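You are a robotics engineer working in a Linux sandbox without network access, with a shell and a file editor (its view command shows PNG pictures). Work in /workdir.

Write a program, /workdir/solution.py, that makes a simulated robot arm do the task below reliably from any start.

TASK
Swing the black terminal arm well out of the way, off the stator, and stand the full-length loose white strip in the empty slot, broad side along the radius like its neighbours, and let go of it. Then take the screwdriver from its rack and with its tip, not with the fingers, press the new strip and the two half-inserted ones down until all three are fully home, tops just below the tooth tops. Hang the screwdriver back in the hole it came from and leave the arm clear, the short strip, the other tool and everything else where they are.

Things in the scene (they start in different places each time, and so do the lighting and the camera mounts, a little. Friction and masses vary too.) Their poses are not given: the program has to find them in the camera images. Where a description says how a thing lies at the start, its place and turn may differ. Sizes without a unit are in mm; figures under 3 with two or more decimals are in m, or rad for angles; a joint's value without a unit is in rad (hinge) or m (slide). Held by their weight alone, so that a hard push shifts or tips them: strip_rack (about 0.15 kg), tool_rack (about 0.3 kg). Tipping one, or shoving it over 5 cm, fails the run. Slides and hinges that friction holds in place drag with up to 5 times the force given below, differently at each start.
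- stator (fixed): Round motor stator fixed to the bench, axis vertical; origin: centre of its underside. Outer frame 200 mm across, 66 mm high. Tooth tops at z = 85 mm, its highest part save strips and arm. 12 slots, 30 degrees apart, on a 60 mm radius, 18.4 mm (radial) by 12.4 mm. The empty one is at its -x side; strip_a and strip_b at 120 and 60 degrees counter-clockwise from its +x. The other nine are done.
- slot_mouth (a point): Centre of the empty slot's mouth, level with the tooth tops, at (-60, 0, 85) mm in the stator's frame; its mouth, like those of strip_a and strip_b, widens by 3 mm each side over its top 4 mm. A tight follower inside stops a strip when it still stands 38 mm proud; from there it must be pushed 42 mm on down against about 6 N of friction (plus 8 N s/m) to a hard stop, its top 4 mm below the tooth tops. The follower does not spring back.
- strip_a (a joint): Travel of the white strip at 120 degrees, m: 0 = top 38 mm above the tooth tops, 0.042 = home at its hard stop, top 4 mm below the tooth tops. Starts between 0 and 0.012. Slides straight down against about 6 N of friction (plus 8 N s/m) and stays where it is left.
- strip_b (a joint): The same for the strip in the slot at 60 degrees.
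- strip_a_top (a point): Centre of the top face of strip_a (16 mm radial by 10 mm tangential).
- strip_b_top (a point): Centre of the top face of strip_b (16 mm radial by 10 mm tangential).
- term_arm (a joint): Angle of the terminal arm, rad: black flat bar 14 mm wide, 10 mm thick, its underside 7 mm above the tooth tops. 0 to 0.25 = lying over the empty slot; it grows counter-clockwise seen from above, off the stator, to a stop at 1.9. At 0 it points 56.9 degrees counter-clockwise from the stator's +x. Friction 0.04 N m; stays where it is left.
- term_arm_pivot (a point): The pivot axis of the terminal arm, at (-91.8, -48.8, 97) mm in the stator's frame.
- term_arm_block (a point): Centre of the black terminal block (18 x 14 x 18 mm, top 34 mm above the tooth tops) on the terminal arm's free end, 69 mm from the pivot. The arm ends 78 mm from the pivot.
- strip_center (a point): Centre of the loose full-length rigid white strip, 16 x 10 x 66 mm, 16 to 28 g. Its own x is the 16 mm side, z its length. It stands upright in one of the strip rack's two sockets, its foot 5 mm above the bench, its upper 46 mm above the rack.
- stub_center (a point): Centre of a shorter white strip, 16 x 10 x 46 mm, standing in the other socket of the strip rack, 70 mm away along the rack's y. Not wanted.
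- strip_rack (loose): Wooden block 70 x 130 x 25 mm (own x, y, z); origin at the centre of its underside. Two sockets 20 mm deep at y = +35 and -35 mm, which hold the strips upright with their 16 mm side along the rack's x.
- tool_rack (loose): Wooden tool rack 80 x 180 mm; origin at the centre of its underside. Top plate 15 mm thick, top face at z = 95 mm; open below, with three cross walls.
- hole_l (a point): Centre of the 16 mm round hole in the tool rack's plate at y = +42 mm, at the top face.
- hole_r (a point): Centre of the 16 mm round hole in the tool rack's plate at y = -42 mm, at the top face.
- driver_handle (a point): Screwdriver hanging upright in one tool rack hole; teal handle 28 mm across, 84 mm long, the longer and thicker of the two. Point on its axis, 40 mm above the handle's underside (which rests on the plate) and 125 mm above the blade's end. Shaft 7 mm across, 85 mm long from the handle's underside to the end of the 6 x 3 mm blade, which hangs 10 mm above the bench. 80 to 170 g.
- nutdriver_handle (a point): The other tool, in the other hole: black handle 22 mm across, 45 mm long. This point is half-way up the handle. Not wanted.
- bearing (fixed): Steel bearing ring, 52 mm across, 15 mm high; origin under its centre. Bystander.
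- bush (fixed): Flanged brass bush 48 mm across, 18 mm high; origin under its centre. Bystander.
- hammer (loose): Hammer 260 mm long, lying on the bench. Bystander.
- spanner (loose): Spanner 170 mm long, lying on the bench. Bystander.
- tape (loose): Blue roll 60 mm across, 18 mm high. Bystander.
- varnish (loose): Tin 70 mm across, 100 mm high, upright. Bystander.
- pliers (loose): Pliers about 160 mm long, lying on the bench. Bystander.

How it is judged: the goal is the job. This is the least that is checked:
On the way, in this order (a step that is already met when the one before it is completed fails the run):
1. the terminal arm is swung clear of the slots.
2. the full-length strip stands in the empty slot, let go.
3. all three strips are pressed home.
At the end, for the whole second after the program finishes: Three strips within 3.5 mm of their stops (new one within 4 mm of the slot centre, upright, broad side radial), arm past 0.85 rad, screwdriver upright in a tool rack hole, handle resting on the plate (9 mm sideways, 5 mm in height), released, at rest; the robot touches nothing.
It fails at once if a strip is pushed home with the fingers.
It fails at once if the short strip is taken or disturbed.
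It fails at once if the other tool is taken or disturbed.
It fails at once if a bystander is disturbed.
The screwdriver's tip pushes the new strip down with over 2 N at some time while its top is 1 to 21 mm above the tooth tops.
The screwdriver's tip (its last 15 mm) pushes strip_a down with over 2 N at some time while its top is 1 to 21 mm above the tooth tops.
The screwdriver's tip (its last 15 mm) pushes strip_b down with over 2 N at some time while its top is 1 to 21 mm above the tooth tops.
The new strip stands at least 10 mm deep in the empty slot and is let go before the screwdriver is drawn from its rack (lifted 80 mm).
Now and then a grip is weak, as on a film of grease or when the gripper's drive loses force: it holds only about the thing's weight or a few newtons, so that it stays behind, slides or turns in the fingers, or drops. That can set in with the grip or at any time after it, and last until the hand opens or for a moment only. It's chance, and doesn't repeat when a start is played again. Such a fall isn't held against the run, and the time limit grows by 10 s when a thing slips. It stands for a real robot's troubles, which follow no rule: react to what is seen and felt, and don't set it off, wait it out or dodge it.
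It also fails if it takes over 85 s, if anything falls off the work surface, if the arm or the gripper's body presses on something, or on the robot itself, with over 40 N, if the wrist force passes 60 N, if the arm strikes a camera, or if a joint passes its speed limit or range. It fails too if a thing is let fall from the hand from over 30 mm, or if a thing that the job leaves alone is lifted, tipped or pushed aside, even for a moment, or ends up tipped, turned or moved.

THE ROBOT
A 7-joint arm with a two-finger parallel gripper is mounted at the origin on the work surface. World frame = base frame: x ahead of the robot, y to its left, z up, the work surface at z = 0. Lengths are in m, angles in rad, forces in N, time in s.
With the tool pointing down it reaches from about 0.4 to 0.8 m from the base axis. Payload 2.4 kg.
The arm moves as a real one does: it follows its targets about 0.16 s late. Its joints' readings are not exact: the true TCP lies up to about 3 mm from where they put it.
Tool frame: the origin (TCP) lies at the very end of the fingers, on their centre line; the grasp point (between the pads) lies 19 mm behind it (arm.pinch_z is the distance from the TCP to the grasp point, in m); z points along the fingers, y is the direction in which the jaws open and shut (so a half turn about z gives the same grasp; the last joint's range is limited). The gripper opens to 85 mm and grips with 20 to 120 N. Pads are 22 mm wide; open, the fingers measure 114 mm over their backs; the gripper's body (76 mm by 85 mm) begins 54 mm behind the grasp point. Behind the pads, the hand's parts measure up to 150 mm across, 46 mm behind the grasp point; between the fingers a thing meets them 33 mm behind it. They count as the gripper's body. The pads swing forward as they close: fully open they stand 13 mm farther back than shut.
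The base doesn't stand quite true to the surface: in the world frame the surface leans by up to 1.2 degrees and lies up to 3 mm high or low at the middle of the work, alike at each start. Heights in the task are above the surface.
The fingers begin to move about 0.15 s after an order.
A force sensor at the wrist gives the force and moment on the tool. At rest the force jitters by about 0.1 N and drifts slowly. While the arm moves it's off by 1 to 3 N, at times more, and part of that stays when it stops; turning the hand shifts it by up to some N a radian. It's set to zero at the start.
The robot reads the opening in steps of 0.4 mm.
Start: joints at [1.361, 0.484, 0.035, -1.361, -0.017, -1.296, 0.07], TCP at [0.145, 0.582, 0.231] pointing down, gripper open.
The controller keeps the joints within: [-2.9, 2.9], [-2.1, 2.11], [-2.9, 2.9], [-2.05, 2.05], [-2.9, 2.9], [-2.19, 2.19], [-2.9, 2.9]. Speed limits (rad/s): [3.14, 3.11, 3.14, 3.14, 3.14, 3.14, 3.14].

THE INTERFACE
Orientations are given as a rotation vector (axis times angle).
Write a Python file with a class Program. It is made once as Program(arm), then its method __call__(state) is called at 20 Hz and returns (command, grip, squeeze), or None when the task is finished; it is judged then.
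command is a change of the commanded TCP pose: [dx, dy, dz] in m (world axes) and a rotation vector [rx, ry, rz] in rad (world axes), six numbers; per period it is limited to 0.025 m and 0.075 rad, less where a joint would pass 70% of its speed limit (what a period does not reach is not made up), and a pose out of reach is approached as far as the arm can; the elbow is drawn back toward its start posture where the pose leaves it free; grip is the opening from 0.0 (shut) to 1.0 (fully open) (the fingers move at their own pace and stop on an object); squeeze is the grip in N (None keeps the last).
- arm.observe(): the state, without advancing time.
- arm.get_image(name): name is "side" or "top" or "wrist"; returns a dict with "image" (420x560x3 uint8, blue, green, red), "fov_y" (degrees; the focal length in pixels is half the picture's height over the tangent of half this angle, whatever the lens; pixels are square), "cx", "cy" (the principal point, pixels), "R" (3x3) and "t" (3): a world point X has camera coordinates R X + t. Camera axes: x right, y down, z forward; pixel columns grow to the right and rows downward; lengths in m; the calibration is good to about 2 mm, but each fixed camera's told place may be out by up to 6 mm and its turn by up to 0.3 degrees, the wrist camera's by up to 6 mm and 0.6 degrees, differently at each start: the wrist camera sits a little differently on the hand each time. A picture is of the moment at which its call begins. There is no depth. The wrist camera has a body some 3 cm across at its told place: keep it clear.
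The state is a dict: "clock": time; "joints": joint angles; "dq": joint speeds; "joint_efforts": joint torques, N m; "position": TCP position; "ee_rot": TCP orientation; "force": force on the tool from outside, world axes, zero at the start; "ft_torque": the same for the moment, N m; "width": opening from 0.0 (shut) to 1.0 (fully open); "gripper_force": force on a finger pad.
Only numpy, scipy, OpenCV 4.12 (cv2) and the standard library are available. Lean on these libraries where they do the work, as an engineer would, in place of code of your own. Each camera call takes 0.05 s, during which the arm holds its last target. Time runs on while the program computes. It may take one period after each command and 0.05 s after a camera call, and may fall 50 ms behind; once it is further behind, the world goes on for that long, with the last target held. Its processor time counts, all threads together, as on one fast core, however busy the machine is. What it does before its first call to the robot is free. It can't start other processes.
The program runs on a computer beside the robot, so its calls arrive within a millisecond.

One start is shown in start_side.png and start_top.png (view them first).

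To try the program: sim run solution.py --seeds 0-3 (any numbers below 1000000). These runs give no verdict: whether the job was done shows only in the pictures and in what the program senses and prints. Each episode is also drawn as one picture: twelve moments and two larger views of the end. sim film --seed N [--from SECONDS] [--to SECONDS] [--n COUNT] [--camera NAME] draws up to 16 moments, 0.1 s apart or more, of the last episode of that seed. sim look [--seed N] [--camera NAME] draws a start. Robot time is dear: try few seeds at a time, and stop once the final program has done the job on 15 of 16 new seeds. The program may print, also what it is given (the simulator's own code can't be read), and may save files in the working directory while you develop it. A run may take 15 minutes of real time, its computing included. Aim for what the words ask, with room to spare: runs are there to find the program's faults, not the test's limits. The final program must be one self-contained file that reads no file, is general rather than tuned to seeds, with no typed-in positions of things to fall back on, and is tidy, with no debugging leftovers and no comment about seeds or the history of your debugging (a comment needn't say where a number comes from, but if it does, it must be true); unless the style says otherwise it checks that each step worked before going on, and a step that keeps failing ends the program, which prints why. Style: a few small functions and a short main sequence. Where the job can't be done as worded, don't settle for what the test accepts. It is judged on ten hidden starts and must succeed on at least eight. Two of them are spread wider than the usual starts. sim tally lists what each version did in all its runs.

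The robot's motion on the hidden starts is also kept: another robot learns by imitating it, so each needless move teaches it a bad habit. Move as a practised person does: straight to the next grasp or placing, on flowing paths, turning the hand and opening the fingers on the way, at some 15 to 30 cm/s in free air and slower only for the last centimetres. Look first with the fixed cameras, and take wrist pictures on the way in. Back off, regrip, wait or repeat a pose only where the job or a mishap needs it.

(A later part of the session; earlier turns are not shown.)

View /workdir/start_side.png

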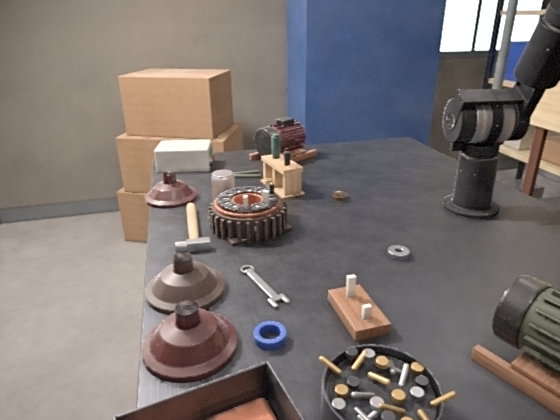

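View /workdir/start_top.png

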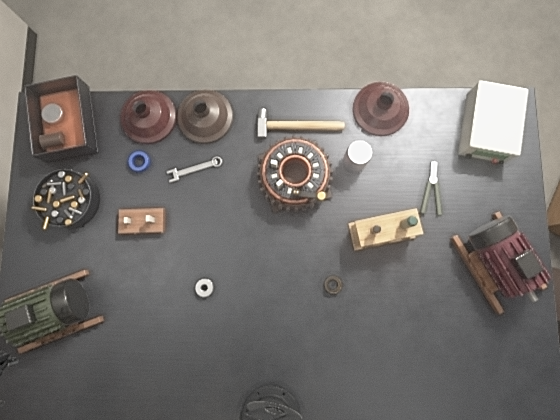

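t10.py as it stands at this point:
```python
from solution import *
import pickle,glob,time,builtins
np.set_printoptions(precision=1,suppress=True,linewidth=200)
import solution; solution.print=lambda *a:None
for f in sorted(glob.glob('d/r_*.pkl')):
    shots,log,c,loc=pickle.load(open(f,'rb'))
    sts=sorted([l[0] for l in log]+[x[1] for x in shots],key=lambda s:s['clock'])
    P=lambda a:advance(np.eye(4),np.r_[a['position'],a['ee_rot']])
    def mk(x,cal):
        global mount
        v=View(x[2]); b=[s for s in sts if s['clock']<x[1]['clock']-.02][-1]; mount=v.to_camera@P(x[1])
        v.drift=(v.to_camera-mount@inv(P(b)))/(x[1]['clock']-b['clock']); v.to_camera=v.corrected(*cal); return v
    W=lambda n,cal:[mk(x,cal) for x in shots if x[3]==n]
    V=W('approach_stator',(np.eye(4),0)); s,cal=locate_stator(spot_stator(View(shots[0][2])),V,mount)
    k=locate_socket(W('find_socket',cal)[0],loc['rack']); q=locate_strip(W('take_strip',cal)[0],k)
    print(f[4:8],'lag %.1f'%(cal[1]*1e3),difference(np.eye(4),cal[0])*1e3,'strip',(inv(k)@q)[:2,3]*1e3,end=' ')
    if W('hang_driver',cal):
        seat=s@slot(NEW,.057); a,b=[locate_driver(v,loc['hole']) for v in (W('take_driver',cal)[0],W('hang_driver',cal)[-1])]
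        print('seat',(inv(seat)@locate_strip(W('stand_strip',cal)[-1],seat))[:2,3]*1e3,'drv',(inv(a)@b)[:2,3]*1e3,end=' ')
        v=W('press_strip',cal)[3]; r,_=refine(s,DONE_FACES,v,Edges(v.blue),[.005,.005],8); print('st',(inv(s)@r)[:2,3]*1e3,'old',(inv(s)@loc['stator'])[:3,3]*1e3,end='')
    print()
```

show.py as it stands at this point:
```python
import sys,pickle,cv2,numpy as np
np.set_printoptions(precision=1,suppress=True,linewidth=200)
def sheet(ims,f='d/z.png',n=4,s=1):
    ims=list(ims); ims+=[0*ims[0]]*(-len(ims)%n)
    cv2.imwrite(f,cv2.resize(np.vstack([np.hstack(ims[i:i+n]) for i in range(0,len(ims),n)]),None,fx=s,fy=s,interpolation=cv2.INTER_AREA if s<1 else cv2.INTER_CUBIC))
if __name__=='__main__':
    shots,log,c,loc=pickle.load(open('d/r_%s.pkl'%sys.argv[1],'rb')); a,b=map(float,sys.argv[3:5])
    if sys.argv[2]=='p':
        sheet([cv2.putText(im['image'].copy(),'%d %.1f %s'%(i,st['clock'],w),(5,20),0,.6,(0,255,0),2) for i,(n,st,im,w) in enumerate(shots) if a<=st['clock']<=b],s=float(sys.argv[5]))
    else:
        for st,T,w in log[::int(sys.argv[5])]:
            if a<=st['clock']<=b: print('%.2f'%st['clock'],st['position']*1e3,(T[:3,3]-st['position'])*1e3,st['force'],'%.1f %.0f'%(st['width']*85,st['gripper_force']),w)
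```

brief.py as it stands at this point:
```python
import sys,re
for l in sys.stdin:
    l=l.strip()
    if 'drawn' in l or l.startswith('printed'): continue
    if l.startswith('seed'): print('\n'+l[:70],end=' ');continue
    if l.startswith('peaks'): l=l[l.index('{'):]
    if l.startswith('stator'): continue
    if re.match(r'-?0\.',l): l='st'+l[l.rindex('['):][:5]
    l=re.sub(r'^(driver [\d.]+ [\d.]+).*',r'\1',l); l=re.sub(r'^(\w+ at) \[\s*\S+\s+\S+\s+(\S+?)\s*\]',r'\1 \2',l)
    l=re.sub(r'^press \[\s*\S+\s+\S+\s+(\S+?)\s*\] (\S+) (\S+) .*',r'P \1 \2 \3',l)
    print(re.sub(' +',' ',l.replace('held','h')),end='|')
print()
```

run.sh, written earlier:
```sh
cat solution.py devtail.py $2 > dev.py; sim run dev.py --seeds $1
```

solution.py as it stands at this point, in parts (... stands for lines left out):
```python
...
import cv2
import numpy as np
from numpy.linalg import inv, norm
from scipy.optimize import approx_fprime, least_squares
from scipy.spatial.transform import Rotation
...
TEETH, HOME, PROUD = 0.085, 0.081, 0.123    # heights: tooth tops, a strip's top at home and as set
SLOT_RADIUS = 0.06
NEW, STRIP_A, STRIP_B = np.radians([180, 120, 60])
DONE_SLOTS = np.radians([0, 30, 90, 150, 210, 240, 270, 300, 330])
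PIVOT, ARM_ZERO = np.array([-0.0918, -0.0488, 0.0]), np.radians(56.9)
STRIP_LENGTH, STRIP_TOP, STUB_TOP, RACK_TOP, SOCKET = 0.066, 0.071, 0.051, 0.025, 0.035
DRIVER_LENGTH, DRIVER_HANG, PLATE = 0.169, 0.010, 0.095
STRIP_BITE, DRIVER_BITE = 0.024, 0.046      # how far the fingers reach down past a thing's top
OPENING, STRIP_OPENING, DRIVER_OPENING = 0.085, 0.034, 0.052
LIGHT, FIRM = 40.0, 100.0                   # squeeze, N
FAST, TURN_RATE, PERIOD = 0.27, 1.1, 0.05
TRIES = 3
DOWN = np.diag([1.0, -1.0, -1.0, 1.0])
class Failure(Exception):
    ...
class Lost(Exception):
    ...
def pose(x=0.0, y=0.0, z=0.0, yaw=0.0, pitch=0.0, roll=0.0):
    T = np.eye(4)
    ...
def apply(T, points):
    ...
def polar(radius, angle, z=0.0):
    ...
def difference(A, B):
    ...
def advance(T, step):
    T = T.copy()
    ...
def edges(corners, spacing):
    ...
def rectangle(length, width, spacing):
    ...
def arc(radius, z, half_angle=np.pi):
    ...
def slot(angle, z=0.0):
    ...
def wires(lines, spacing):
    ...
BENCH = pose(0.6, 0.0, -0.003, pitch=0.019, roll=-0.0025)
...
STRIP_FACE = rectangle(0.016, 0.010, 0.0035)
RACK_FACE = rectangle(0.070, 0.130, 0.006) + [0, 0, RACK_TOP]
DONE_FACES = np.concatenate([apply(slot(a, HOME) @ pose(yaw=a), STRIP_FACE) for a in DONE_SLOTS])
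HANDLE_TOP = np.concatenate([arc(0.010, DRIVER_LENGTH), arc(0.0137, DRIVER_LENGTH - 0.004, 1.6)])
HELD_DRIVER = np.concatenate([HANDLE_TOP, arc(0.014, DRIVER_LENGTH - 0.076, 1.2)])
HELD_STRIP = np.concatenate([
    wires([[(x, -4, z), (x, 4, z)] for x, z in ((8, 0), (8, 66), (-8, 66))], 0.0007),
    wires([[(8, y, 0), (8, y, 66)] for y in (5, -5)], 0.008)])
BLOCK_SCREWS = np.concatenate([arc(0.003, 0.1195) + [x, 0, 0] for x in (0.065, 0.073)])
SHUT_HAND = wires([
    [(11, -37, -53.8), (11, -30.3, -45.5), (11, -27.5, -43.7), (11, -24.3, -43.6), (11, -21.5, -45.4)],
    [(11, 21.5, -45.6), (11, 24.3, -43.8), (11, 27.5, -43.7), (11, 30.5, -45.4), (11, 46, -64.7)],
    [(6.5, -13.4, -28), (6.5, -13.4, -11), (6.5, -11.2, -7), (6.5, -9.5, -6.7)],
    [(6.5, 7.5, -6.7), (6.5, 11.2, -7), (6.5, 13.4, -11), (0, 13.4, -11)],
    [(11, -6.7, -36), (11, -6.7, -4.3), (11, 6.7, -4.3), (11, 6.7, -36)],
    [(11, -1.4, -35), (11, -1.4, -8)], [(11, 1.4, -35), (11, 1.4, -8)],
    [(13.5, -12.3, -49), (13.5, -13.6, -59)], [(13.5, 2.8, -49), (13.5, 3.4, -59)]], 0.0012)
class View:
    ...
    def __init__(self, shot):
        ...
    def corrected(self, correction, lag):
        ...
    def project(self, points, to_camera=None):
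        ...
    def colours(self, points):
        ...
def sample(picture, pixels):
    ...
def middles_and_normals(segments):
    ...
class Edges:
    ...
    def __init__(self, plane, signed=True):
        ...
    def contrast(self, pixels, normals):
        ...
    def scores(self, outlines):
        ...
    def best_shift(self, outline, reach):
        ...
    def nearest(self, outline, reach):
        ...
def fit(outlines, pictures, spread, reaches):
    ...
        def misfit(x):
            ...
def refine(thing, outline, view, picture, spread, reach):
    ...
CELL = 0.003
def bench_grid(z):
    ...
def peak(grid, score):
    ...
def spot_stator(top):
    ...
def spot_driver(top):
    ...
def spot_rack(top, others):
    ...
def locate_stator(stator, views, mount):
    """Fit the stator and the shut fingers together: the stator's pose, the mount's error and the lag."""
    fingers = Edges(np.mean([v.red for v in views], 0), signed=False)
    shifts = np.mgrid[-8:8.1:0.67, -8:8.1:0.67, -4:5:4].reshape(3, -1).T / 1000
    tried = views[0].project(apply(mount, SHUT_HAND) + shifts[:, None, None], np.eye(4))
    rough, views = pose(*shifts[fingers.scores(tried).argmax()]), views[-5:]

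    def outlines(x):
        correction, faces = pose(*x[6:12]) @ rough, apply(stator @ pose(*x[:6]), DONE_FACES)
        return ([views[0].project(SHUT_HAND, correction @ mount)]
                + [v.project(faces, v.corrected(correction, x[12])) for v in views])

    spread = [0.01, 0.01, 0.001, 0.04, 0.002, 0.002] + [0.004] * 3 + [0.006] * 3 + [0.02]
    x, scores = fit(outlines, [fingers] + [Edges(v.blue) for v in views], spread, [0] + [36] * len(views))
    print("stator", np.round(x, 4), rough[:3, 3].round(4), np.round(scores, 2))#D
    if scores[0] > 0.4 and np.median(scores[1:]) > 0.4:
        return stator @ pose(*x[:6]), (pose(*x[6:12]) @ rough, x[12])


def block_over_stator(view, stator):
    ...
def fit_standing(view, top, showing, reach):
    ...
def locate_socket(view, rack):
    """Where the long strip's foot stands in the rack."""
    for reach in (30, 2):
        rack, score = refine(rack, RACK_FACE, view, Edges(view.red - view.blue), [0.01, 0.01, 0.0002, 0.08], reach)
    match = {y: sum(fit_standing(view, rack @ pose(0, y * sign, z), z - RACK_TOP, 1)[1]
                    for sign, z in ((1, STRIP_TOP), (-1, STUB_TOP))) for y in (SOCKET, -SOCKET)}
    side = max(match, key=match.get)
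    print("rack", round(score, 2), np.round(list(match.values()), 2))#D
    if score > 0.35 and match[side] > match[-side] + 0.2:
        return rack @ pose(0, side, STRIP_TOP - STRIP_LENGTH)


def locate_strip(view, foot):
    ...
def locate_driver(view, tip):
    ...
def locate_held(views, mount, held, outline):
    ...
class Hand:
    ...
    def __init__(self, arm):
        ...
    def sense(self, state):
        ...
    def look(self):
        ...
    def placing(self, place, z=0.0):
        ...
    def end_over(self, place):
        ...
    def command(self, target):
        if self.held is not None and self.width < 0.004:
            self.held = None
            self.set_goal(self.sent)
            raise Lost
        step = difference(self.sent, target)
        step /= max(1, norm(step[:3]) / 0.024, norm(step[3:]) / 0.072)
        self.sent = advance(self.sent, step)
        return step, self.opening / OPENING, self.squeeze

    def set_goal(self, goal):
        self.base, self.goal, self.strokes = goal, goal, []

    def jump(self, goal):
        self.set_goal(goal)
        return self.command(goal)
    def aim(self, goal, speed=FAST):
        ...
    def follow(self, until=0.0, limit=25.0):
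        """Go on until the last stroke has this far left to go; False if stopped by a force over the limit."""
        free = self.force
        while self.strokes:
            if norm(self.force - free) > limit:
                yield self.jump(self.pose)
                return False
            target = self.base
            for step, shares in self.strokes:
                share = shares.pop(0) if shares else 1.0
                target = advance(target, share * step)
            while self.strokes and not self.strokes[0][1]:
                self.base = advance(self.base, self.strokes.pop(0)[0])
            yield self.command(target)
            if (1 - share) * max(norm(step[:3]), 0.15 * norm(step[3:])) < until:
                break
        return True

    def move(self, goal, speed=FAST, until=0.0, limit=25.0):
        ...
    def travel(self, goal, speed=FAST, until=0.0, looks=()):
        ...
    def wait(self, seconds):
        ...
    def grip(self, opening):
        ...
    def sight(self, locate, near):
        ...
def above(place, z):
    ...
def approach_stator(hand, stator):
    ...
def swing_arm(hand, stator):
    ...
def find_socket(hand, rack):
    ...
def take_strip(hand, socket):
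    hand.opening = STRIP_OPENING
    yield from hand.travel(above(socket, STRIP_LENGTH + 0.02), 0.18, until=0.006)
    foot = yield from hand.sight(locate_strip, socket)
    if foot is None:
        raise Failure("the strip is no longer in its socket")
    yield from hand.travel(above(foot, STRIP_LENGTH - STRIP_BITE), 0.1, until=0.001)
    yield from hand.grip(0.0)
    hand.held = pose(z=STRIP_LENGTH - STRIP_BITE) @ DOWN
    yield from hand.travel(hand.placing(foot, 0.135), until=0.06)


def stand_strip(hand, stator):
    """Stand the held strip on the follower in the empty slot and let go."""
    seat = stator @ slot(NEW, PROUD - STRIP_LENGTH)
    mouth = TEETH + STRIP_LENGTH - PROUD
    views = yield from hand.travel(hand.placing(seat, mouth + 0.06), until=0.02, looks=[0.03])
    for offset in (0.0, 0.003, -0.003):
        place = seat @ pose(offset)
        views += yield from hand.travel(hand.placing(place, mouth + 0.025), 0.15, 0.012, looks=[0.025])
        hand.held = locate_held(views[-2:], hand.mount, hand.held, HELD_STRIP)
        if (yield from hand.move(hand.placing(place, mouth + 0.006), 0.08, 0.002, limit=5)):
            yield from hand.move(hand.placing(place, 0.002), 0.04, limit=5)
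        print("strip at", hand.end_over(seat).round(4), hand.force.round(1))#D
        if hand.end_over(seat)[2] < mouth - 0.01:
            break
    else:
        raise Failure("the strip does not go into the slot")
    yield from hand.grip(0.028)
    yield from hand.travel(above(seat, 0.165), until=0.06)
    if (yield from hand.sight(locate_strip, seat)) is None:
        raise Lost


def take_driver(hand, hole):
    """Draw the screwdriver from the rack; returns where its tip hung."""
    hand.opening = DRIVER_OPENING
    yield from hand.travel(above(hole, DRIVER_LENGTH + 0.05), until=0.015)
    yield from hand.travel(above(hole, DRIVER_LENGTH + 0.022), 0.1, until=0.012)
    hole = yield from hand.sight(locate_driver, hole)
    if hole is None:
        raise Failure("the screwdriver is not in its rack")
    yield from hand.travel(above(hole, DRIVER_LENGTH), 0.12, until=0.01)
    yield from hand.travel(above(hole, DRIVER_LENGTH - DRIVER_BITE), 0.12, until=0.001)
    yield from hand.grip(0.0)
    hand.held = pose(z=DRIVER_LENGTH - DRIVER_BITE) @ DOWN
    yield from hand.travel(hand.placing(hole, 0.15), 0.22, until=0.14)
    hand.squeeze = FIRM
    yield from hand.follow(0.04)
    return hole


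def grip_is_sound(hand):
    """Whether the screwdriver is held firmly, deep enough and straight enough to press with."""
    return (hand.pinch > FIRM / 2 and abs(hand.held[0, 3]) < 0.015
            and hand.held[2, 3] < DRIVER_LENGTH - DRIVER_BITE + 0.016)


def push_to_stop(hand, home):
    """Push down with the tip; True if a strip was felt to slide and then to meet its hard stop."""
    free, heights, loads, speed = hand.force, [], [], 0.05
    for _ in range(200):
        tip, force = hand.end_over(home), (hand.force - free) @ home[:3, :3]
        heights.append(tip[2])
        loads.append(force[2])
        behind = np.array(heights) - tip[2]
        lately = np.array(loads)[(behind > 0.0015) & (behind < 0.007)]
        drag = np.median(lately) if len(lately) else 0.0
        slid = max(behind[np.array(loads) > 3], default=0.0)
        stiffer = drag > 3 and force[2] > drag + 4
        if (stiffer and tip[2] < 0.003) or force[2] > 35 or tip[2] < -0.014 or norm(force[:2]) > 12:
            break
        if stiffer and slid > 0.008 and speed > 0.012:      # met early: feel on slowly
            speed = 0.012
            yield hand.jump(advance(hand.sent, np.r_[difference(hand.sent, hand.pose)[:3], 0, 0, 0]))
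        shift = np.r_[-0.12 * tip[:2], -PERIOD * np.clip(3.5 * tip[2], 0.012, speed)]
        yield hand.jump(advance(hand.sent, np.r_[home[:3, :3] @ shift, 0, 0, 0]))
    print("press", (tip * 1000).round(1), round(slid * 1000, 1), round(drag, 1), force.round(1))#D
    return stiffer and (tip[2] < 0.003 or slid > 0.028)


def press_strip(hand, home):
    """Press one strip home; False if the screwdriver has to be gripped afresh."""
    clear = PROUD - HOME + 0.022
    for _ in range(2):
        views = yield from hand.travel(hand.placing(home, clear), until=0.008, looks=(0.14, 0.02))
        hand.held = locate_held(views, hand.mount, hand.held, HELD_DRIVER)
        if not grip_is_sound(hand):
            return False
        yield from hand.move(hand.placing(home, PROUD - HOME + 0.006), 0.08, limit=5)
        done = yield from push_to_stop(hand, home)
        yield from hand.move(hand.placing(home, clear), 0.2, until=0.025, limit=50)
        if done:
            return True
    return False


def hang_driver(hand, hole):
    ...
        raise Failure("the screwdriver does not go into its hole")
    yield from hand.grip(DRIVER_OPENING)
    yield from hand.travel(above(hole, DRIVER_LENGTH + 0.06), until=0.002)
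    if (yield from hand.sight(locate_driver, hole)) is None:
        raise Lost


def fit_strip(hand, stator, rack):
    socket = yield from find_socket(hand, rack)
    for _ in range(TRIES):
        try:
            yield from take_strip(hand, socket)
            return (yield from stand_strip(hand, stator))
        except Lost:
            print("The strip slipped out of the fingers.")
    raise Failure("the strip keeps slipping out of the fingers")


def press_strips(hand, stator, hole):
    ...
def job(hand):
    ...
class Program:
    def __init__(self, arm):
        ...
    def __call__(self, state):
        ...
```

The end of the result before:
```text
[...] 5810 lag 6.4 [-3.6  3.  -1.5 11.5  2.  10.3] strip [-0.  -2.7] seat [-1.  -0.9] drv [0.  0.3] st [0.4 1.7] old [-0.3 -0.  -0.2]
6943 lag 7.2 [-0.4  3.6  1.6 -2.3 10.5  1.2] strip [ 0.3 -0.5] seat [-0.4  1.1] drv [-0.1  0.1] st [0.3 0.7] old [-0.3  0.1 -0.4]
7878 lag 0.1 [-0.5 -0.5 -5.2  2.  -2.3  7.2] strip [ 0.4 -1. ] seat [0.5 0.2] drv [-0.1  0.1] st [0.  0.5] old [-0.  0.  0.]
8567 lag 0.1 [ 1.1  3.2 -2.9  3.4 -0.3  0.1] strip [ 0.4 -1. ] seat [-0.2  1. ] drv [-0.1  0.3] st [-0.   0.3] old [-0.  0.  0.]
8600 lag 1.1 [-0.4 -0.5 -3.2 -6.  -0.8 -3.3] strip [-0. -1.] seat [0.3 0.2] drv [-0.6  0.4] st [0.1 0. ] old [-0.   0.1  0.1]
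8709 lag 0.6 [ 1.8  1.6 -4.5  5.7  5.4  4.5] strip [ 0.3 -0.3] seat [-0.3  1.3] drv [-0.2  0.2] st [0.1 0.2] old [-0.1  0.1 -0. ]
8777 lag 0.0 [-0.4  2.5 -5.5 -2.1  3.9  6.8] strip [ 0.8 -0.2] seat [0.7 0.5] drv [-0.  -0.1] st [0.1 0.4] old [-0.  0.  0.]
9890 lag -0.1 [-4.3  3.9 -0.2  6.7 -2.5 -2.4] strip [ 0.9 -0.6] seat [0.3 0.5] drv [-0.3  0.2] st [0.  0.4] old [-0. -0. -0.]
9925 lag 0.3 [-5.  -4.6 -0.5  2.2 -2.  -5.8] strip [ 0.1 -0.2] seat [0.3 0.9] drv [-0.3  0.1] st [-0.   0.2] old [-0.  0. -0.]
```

```bash
cd /workdir; for sg in 1.5 2.5; do cp solution.py keep.py; sed -i "s/\[Edges(v.blue) for v in views\]/[Edges(cv2.GaussianBlur(v.blue, (0, 0), $sg)) for v in views]/" solution.py; OMP_NUM_THREADS=1 python3 t10.py | grep -E '^(0288|2880|3658|5493|5810|6943|4573|8567|7878)'; cp keep.py solution.py; echo; done; python3 show.py 2880 p 1 9 .7
```

View /workdir/d/z.png

```text
0288 lag 0.6 [-0.6  2.   0.9  3.7  3.6 -6.6] strip [0.4 0.2] seat [-0.4  0.5] drv [-0.2  0.4] st [0.1 0. ] old [-0.  0.  0.]
2880 lag 6.0 [-1.5  4.1 -1.7 -4.1 -0.4  4.7] strip [-0.3 -1.5] seat [-0.8  1.1] drv [-0.5  0.3] st [0.2 1.1] old [-0.1  0.  -0.2]
3658 lag 5.8 [-0.   4.2 -4.5 -0.2  3.4  3.3] strip [ 0.  -0.6] seat [0.9 0.9] drv [-0.   0.5] st [-0.   0.6] old [0.3 0.2 0. ]
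4573 lag 0.9 [-2.2  3.6 -3.4 -1.2  4.4  3.9] strip [ 0.8 -1.3] seat [-0.3  0.3] drv [0.1 0.1] st [-0.   0.1] old [-0.1  0.1 -0.1]
5493 lag 5.5 [-6.4 -0.5 -3.7 -5.8  0.9 -0.3] strip [ 0.7 -3.1] 
5810 lag 7.0 [-3.6  3.  -1.6 11.9  2.4 10.4] strip [ 0.1 -2.7] seat [-0.9 -0.9] drv [0.1 0.3] st [0.3 1.6] old [-0.3 -0.1 -0.1]
6943 lag 7.7 [-0.3  3.8  1.7 -1.1 10.2  1.1] strip [ 0.4 -0.4] seat [-0.3  1.2] drv [-0.1  0.1] st [0.1 0.5] old [-0.1  0.2 -0.3]
7878 lag 0.3 [-0.6 -0.5 -5.2  2.5 -1.9  7.1] strip [ 0.4 -1.1] seat [0.6 0.2] drv [-0.2  0.1] st [-0.   0.5] old [ 0.1 -0.  -0. ]
8567 lag -0.1 [ 1.1  3.3 -3.   4.5 -0.2  0.6] strip [ 0.6 -0.9] seat [0.1 0.8] drv [-0.1  0.3] st [-0.1  0.4] old [ 0.2 -0.  -0. ]

0288 lag 1.4 [-0.6  2.   1.1  3.3  3.4 -6.8] strip [0.3 0.3] seat [-0.7  0.5] drv [-0.1  0.4] st [ 0.  -0.1] old [-0.1  0.   0.7]
2880 lag 10.3 [-1.4  4.3 -1.5 -3.3 -0.8  5.4] strip [-0.  -0.8] seat [-0.8  1. ] drv [-0.2  0.1] st [-0.2  0.5] old [-0.2 -0.1  0.3]
3658 lag 7.0 [ 0.1  4.4 -4.3  1.1  2.5  4.6] strip [ 0.2 -0.6] seat [0.6 1.1] drv [0.1 0.5] st [-0.3  0.4] old [0.3 0.3 0.9]
4573 lag 0.8 [-2.1  3.8 -3.2 -0.2  3.9  4.5] strip [ 0.9 -1.2] seat [-0.4  0.4] drv [0.1 0.2] st [-0.1  0. ] old [-0.   0.1  0.1]
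5493 lag 7.6 [-6.4 -0.5 -3.5 -6.6  0.2  0. ] strip [ 0.4 -2.6] 
5810 lag 8.3 [-3.7  2.9 -1.3 10.6  2.5 10.3] strip [ 0.1 -2.7] seat [-1.1 -1. ] drv [0.2 0.3] st [0.3 1.3] old [-0.5 -0.2  0.3]
6943 lag 10.6 [-0.1  4.   2.2 -0.7  7.9  2. ] strip [-0.   0.4] seat [-0.5  1.4] drv [0.1 0. ] st [-0.4 -0.2] old [-0.4  0.2  0.2]
7878 lag 0.3 [-0.7 -0.4 -4.8  3.1 -1.5  7.2] strip [ 0.4 -1. ] seat [0.5 0.1] drv [-0.1  0. ] st [-0.   0.5] old [ 0.  -0.1  0.1]
8567 lag -0.9 [ 1.   3.4 -2.9  5.3  0.2  0.5] strip [ 0.8 -0.9] seat [-0.1  0.8] drv [-0.2  0.2] st [-0.   0.5] old [ 0.3 -0.1  0.3]
```

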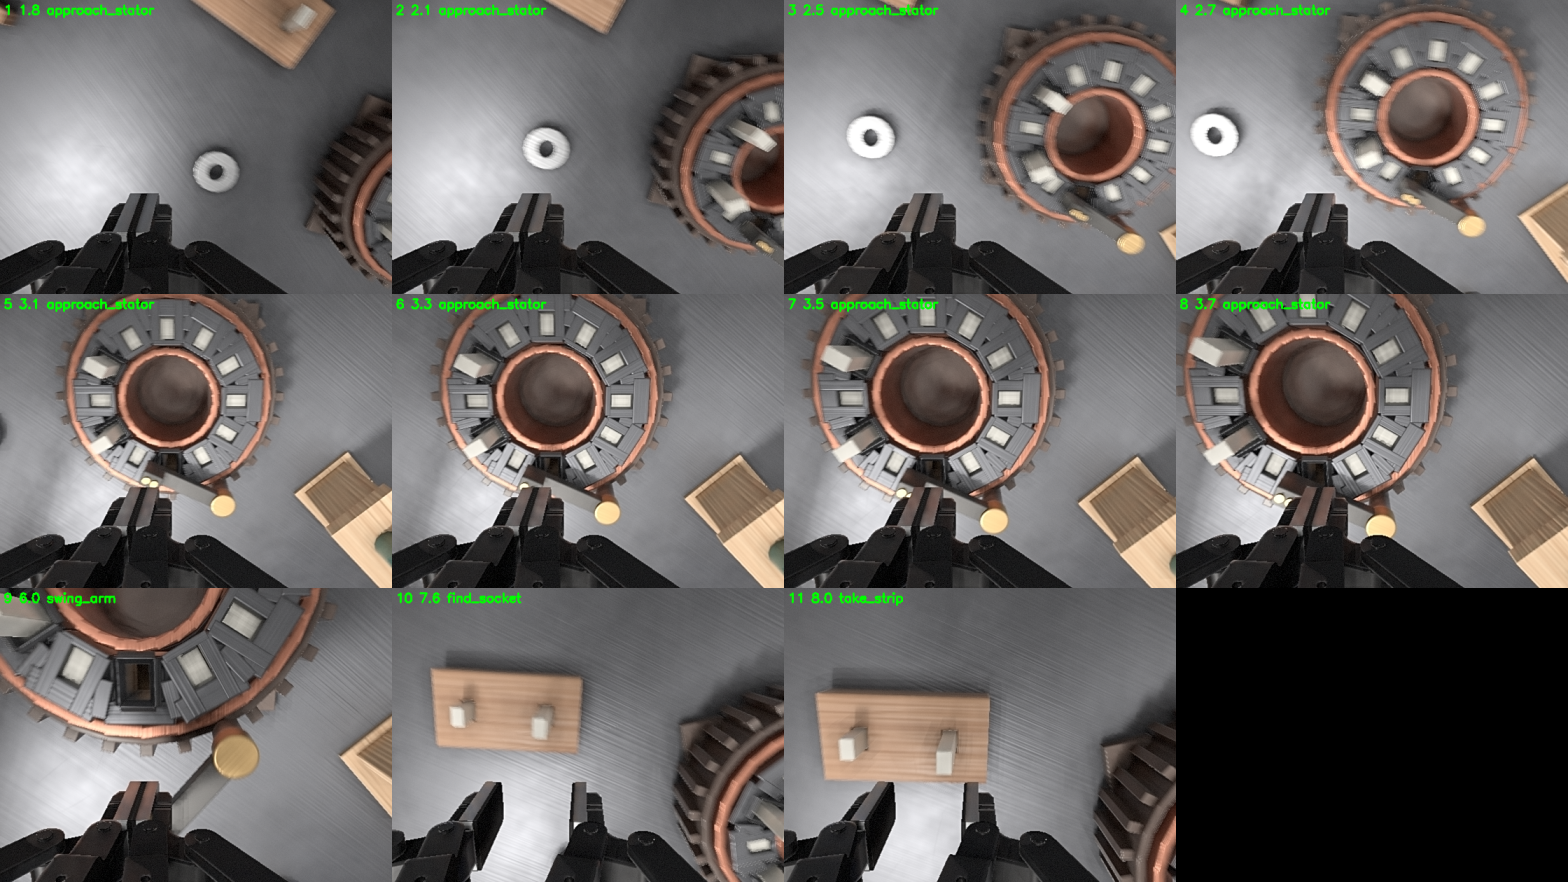

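```bash
cd /workdir; cat > ed.py <<'E'
s=open('solution.py').read()
def swap(a,b,new):
    global s
    i=s.index(a); s=s[:i]+new+s[s.index(b,i):]
def rep(a,b):
    global s
    assert a in s,a
    s=s.replace(a,b)
def save(): open('solution.py','w').write(s)
E
python3 - <<'E'
from ed import *
rep('''    x, scores = fit(outlines, [fingers] + [Edges(v.blue) for v in views], spread, [0] + [36] * len(views))''','''    pictures = [fingers] + [Edges(cv2.GaussianBlur(v.blue, (0, 0), 2.2)) for v in views]
    x, scores = fit(outlines, pictures, spread, [0] + [36] * len(views))''')
rep("np.median(scores[1:]) > 0.4","np.median(scores[1:]) > 0.3")
rep('''    for reach in (30, 2):
        rack, score = refine(rack, RACK_FACE, view, Edges(view.red - view.blue), ''','''    wood = Edges(cv2.GaussianBlur(view.red - view.blue, (0, 0), 1.5) * 1.5)
    for reach in (36, 2):
        rack, score = refine(rack, RACK_FACE, view, wood, ''')
rep('''0.18, until=0.006)
''','''0.18, until=0.006)
    yield from hand.travel(above(socket, STRIP_LENGTH - 0.003), 0.1, until=0.007)
''')
swap("    yield from hand.travel(above(hole, DRIVER_LENGTH + 0.022)","    yield from hand.travel(above(hole, DRIVER_LENGTH - DRIVER_BITE)",'''    for height in (0.022, -0.005):
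        yield from hand.travel(above(hole, DRIVER_LENGTH + height), 0.11, until=0.01)
        hole = yield from hand.sight(locate_driver, hole)
        if hole is None:
            raise Failure("the screwdriver is not in its rack")
''')
swap("def push_to_stop","def press_strip(",'''def push_to_stop(hand, home):
    """Push a strip down with the tip; True if its hard stop was felt where, or after as long a slide as, it should."""
    free, heights, loads, speed, seated = hand.force, np.empty(0), np.empty(0), 0.05, False
    for _ in range(200):
        tip, force = hand.end_over(home), (hand.force - free) @ home[:3, :3]
        heights, loads = np.r_[heights, tip[2]], np.r_[loads, force[2]]
        behind = heights - tip[2]
        lately = loads[(behind > 0.0015) & (behind < 0.007)]
        drag = np.median(lately) if len(lately) else 0.0
        slid = max(behind[loads > 3], default=0.0)
        blocked = (drag > 3 and force[2] > drag + 4) or force[2] > MAX_PUSH
        seated = blocked and (tip[2] < 0.0025 or slid > 0.028)
        if seated or force[2] > MAX_PUSH or norm(force[:2]) > 12 or tip[2] < -0.014:
            break
        if blocked and slid > 0.008 and speed > 0.01:       # met early: feel on slowly
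            speed = 0.01
            yield hand.halt()
        yield hand.nudge(home[:3, :3] @ np.r_[-0.12 * tip[:2], -PERIOD * np.clip(3 * tip[2], 0.01, speed)])
    print("press", (tip * 1000).round(1), round(slid * 1000, 1), round(drag, 1), force.round(1))#D
    yield hand.halt()
    return seated


''')
swap("    def set_goal","    def aim",'''    def rebase(self, shift):
        """Drop all strokes and aim this far from the last target."""
        self.base = self.goal = advance(self.sent, np.r_[shift, 0, 0, 0])
        self.strokes = []

    def nudge(self, shift):
        self.rebase(shift)
        return self.command(self.goal)

    def halt(self):
        """Take back the lead that the target has over the arm."""
        return self.nudge((self.pose - self.sent)[:3, 3])

''')
rep("self.set_goal(self.sent)","self.rebase(np.zeros(3))")
rep("self.jump(self.pose)","self.halt()")
rep("TRIES = 3","MAX_PUSH = 34.0                             # N\nTRIES = 3")
rep('''def stand_strip(hand, stator):''','''def stand_strip(hand, seat):''')
rep('''    seat = stator @ slot(NEW, PROUD - STRIP_LENGTH)
    mouth''','''    mouth''')
swap("def fit_strip","def job",'''def fell_into(hand, place, locate, height):
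    """After a loss: rise clear, and if the hand is over this place, see whether the thing stands in it."""
    x, y, z = (inv(place) @ hand.sent)[:3, 3]
    yield from hand.travel(advance(hand.sent, [0, 0, max(height - z, 0), 0, 0, 0]), until=0.01)
    return np.hypot(x, y) < 0.02 and (yield from hand.sight(locate, place)) is not None


def fit_strip(hand, stator, rack):
    seat = stator @ slot(NEW, PROUD - STRIP_LENGTH)
    socket = yield from find_socket(hand, rack)
    for _ in range(TRIES):
        try:
            yield from take_strip(hand, socket)
            yield from stand_strip(hand, seat)
            return
        except Lost:
            print("The strip slipped out of the fingers.")
            hand.opening = STRIP_OPENING
            if norm((hand.sent - socket)[:2, 3]) > 0.03 and (yield from fell_into(hand, seat, locate_strip, 0.12)):
                return
    raise Failure("the strip keeps slipping out of the fingers")


def press_strips(hand, stator, hole):
    homes = [stator @ slot(angle, HOME) for angle in (NEW, STRIP_A, STRIP_B)]
    for _ in range(TRIES + 1):
        try:
            hole = yield from take_driver(hand, hole)
            while homes and (yield from press_strip(hand, homes[0])):
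                homes.pop(0)
            yield from hang_driver(hand, hole)
            if not homes:
                return
            print("Gripping the screwdriver afresh.")
        except Lost:
            print("The screwdriver slipped out of the fingers.")
            hand.opening = DRIVER_OPENING
            if not homes and (yield from fell_into(hand, hole, locate_driver, DRIVER_LENGTH + 0.06)):
                return
    raise Failure("the strips do not go home" if homes else "the screwdriver keeps slipping")


''')
save()
E
(sh run.sh 15; sh run.sh 27-41) | tee d/o2.txt | python3 brief.py
```

```text

seed 15: ran (31.17 s, 0.28 s of it while the program computed) {'wrist_N': 18.04, 'joint_speed': 0.27}|st[0.67|block 0.26|rack 0.84 [1.07 1.69]|strip 0.91 [ 0.7 -2.8]|h 0.71 0.71 [-1.1 0. -0. ]|strip at 0.0055 [ 0.1 -0.5 -0.2]|strip 0.9 [-1.4 0.9]|driver 0.9 0.58|driver 0.81 0.57|h 0.41 0.41 [0. 0. 1.]|P -0.6 41.8 6.0|h 0.39 0.39 [-1.4 0. 1. ]|P -0.4 41.7 12.2|h 0.4 0.4 [ 1.4 0. -0. ]|P -0.5 31.5 12.0|h 0.43 0.43 [-1.4 0. 1. ]|driver at 0.0054 [-0. 0. -1.9]|driver 0.84 0.53|d/r_5493.pkl 29.825 WEAK [] [] 0|1 run|
seed 27: ran (30.87 s, 0.28 s of it while the program computed) {'wrist_N': 21.85, 'joint_speed': 0.25}|st[0.74|block 0.32|rack 0.89 [1.96 1.39]|strip 0.94 [ 0.9 -0.6]|h 0.64 0.64 [-1.1 0. -0. ]|strip at 0.0055 [0.3 0.1 0.2]|strip 0.95 [0.1 0.8]|driver 0.84 0.64|driver 0.76 0.54|h 0.59 0.59 [0. 0. 3.]|P 1.6 42.0 6.1|h 0.63 0.63 [0. 0. 3.]|P 1.7 37.5 12.2|h 0.59 0.59 [0. 0. 3.]|P 1.7 37.4 12.1|h 0.54 0.54 [0. 0. 2.]|driver at 0.0055 [-0. -0.2 -1.7]|driver 0.85 0.63|d/r_8758.pkl 29.525 WEAK [] [] 0|
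seed 28: ran (33.11 s, 0.26 s of it while the program computed) {'wrist_N': 20.27, 'joint_speed': 0.37}|st[0.77|block 0.4|rack 0.91 [1.95 1.21]|strip 0.92 [ 1.2 -0.6]|h 0.69 0.68 [ 0. 0. -4.]|strip at 0.0055 [-0.1 -0.3 -0. ]|strip 0.99 [0.2 0.3]|driver 0.87 0.69|driver 0.78 0.58|h 0.63 0.63 [0. 0. 2.]|P -0.1 41.2 6.0|h 0.69 0.69 [0. 0. 2.]|P 0.1 30.7 12.1|h 0.66 0.66 [0. 0. 2.]|P -0. 36.7 12.0|h 0.66 0.66 [0. 0. 2.]|driver at 0.0055 [-0.1 -0.3 -0.6]|driver 0.83 0.69|d/r_8841.pkl 31.7583 WEAK [] [] 0|
seed 29: ran (32.58 s, 0.28 s of it while the program computed) {'wrist_N': 21.83, 'joint_speed': 0.47}|st[0.82|block 0.24|rack 0.92 [0.44 1.9 ]|strip 0.58 [0.4 0.6]|h 0.71 0.71 [-1.1 0. -0. ]|strip at 0.0055 [-0.1 -0.1 -0.4]|strip 0.97 [-0.7 0.4]|driver 0.89 0.62|driver 0.79 0.57|h 0.59 0.59 [-1.4 0. 2. ]|P 0.7 40.6 6.1|h 0.69 0.69 [-1.4 0. 2. ]|P 1. 33.0 12.3|h 0.62 0.62 [-1.4 0. 2. ]|P 0.9 38.1 6.4|h 0.6 0.6 [-1.4 0. 3. ]|driver at 0.0056 [ 0.1 -0.7 -1.2]|driver 0.87 0.56|d/r_8020.pkl 31.2333 WEAK [] [] 0|
seed 30: ran (31.66 s, 0.21 s of it while the program computed) {'wrist_N': 20.52, 'joint_speed': 0.27}|st[0.88|block 0.31|rack 0.93 [1.78 1.26]|strip 0.93 [ 1. -0.8]|h 0.8 0.8 [-1.1 0. -1. ]|strip at 0.0055 [ 0.1 0.4 -0.3]|strip 0.95 [-1.3 0.7]|driver 0.92 0.72|driver 0.82 0.64|h 0.55 0.55 [1.4 0. 1. ]|P 0.9 40.9 5.9|h 0.52 0.52 [0. 0. 1.]|P 1.2 35.1 6.9|h 0.51 0.51 [ 0. 0. -0.]|P 1. 32.6 10.6|h 0.57 0.57 [0. 0. 1.]|driver at 0.0055 [-0. 0. -1.1]|driver 0.85 0.61|d/r_6366.pkl 30.3083 WEAK [] [] 0|
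seed 31: ran (33.67 s, 0.22 s of it while the program computed) {'wrist_N': 22.17, 'joint_speed': 0.24}|st[0.85|block 0.3|rack 0.88 [0.85 2. ]|strip 0.99 [ 0.1 -0.8]|The strip slipped out of the fingers.|strip 0.99 [-0.6 0.1]|h 0.84 0.75 [0. 0. 4.]|strip at 0.0055 [-0.1 -0. 1.5]|strip 0.98 [1. 0.2]|driver 0.91 0.79|driver 0.86 0.73|h 0.71 0.71 [0. 0. 1.]|P 0.6 38.1 5.9|h 0.66 0.66 [0. 0. 1.]|P 0.7 35.8 12.5|h 0.71 0.71 [0. 0. 1.]|P 0.6 40.7 11.4|h 0.59 0.59 [1.4 0. 2. ]|driver at 0.0055 [-0.1 -0.4 -1.2]|driver 0.91 0.83|d/r_2016.pkl 32.3167 WEAK [(9.6, 17, ['take_strip']), (9.7, 4, ['take_strip'])] [(12.5, 2, ['stand_strip'])] 9|
seed 32: ran (31.51 s, 0.26 s of it while the program computed) {'wrist_N': 20.69, 'joint_speed': 0.21}|st[0.83|block 0.42|rack 0.91 [1.84 1.01]|strip 0.84 [ 0.3 -0.7]|h 0.81 0.81 [-0.6 0. 1. ]|strip at 0.0055 [-0.1 0.3 -0.1]|strip 0.78 [-0.9 1. ]|driver 0.8 0.65|driver 0.76 0.59|h 0.47 0.47 [1.4 0. 1. ]|P 0.5 40.8 6.3|h 0.51 0.51 [1.4 0. 1. ]|P 0.5 36.0 12.5|h 0.51 0.51 [1.4 0. 1. ]|P 0.5 35.5 7.4|h 0.53 0.53 [1.4 0. 1. ]|driver at 0.0054 [-0.3 -0.1 -0.8]|driver 0.83 0.62|d/r_4393.pkl 30.1583 WEAK [] [] 0|
seed 33: ran (32.83 s, 0.23 s of it while the program computed) {'wrist_N': 20.58, 'joint_speed': 0.3}|st[0.93|block 0.32|rack 0.81 [1.91 1.06]|strip 0.94 [ 0.4 -0.8]|h 0.79 0.79 [ 0. 0. -2.]|strip at 0.0055 [ 0.6 -0.3 -0.1]|strip 0.85 [-1. 1.]|driver 0.9 0.89|driver 0.88 0.82|h 0.75 0.75 [1.4 0. 2. ]|P 0.7 40.8 6.0|h 0.78 0.78 [0. 0. 2.]|P 0.8 41.2 11.9|h 0.75 0.75 [0. 0. 2.]|P 0.7 32.8 12.6|h 0.73 0.73 [1.4 0. 1. ]|driver at 0.0055 [ 0.1 0.1 -1.6]|driver 0.87 0.83|d/r_6358.pkl 31.4833 WEAK [] [] 0|
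seed 34: ran (11.07 s, 0.27 s of it while the program computed) {'wrist_N': 3.39, 'joint_speed': 0.26}|st[0.78|block 0.3|rack 0.27 [ 0.19 -0.12]|rack 0.13 [0.32 0.06]|rack 0.13 [0.36 0.07]|Stopped: the wrist camera cannot tell the long strip from the short one|d/r_6772.pkl 9.7667 WEAK [] [] 0|
seed 35: ran (32.76 s, 0.26 s of it while the program computed) {'wrist_N': 21.25, 'joint_speed': 0.23}|st[0.93|block 0.33|rack 0.9 [1.99 0.92]|strip 0.99 [ 0.4 -1. ]|h 0.77 0.74 [3.5 0. 0.9]|strip at 0.0055 [-0. -0.3 -0.4]|strip 0.58 [0.2 0.8]|driver 0.82 0.66|driver 0.72 0.76|h 0.72 0.72 [0. 0. 2.]|P 1.3 42.2 6.3|h 0.69 0.69 [0. 0. 2.]|P 1.3 42.2 12.0|h 0.7 0.7 [0. 0. 2.]|P 1.3 40.5 11.8|h 0.7 0.67 [2.8 0. 2. ]|driver at 0.0055 [-0.3 -0. -2.1]|driver 0.81 0.66|d/r_6887.pkl 31.4083 WEAK [] [] 0|
seed 36: ran (30.91 s, 0.21 s of it while the program computed) {'wrist_N': 22.7, 'joint_speed': 0.3}|st[0.75|block 0.33|rack 0.86 [1.92 1.2 ]|strip 0.94 [ 0.8 -0.4]|h 0.77 0.77 [-1.1 0. -0. ]|strip at 0.0055 [ 0.1 0. -0.5]|strip 0.99 [-0.5 0.8]|driver 0.92 0.74|driver 0.85 0.71|h 0.6 0.6 [1.4 0. 1. ]|P 1. 42.5 5.9|h 0.62 0.62 [0. 0. 2.]|P 1.3 39.7 13.0|h 0.6 0.6 [0. 0. 2.]|P 1.2 38.0 11.9|h 0.58 0.58 [1.4 0. 1. ]|driver at 0.0055 [-0.4 0.1 -1.2]|driver 0.9 0.71|d/r_4987.pkl 29.5583 WEAK [] [] 0|
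seed 37: ran (30.52 s, 0.23 s of it while the program computed) {'wrist_N': 22.86, 'joint_speed': 0.45}|st[0.9 |block 0.2|rack 0.92 [1.97 1.23]|strip 0.73 [-0.2 -0.4]|h 0.79 0.79 [-0.6 0. 2. ]|strip at 0.0055 [ 0.3 0.2 -0.1]|strip 0.86 [0.1 0.3]|driver 0.88 0.81|driver 0.76 0.86|h 0.53 0.53 [1.4 0. 2. ]|P 0.9 40.6 6.3|h 0.48 0.48 [1.4 0. 2. ]|P 1. 33.0 12.2|h 0.51 0.51 [1.4 0. 2. ]|P 1. 38.6 12.3|h 0.59 0.59 [1.4 0. 2. ]|driver at 0.0054 [ 0.2 -0.1 -1.3]|driver 0.89 0.78|d/r_3763.pkl 29.175 WEAK [] [] 0|
seed 38: ran (11.53 s, 0.28 s of it while the program computed) {'wrist_N': 2.8, 'joint_speed': 0.2}|st[0.84|block 0.31|rack 0.29 [ 0.19 -0.08]|rack 0.24 [0.27 0.08]|rack 0.23 [0.31 0.11]|Stopped: the wrist camera cannot tell the long strip from the short one|d/r_6006.pkl 10.2333 WEAK [] [] 0|
seed 39: ran (31.97 s, 0.23 s of it while the program computed) {'wrist_N': 19.27, 'joint_speed': 0.39}|st[0.68|block 0.37|rack 0.92 [1.22 1.99]|strip 0.95 [-0. -0.7]|h 0.75 0.75 [-1.1 0. -0. ]|strip at 0.0055 [ 0.1 -0.3 -0.5]|strip 1.0 [-0. 0.4]|driver 0.87 0.66|driver 0.77 0.54|h 0.52 0.49 [1.4 0. 4. ]|P -0.1 41.3 6.2|h 0.58 0.56 [1.4 0. 4. ]|P -0.1 39.0 11.9|h 0.58 0.54 [2.8 0. 1. ]|P -0.1 36.2 11.8|h 0.55 0.52 [2.8 0. 1. ]|driver at 0.0055 [-0. -0. -1.5]|driver 0.87 0.63|d/r_6217.pkl 30.625 WEAK [] [] 0|
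seed 40: ran (33.07 s, 0.23 s of it while the program computed) {'wrist_N': 21.77, 'joint_speed': 0.28}|st[0.86|block 0.38|rack 0.92 [1.09 1.94]|strip 0.96 [ 0.4 -0.3]|h 0.76 0.74 [ 1. 0. -5.]|strip at 0.0055 [-0.1 0. -0.3]|strip 0.79 [1.1 0.2]|driver 0.84 0.66|driver 0.7 0.62|h 0.46 0.44 [2.8 0. 3. ]|P 0.5 40.7 6.4|h 0.44 0.44 [2.8 0. 3. ]|P 0.6 40.9 12.3|h 0.48 0.47 [2.8 0. 3. ]|P 0.5 38.2 12.0|h 0.48 0.48 [2.8 0. 3. ]|driver at 0.0055 [ 0.4 -0.3 -1.3]|driver 0.83 0.6|d/r_3208.pkl 31.725 WEAK [] [] 0|
seed 41: ran (31.73 s, 0.23 s of it while the program computed) {'wrist_N': 17.45, 'joint_speed': 0.23}|st[0.66|block 0.23|rack 0.96 [1.22 1.96]|strip 0.91 [ 0.2 -0.7]|h 0.73 0.73 [-1.1 0. -0. ]|strip at 0.0055 [ 0.1 -0.3 -0.2]|strip 0.93 [-0.5 0.5]|driver 0.94 0.74|driver 0.87 0.68|h 0.55 0.54 [0. 0. 4.]|P -0.2 41.5 6.9|h 0.61 0.61 [0. 0. 3.]|P -0.1 34.0 10.5|h 0.57 0.56 [0. 0. 4.]|P -0.2 29.3 11.8|h 0.49 0.46 [0. 0. 4.]|driver at 0.0055 [-0.3 -0.5 -1.8]|driver 0.9 0.72|d/r_2088.pkl 30.3833 WEAK [] [] 0|15 run|
```

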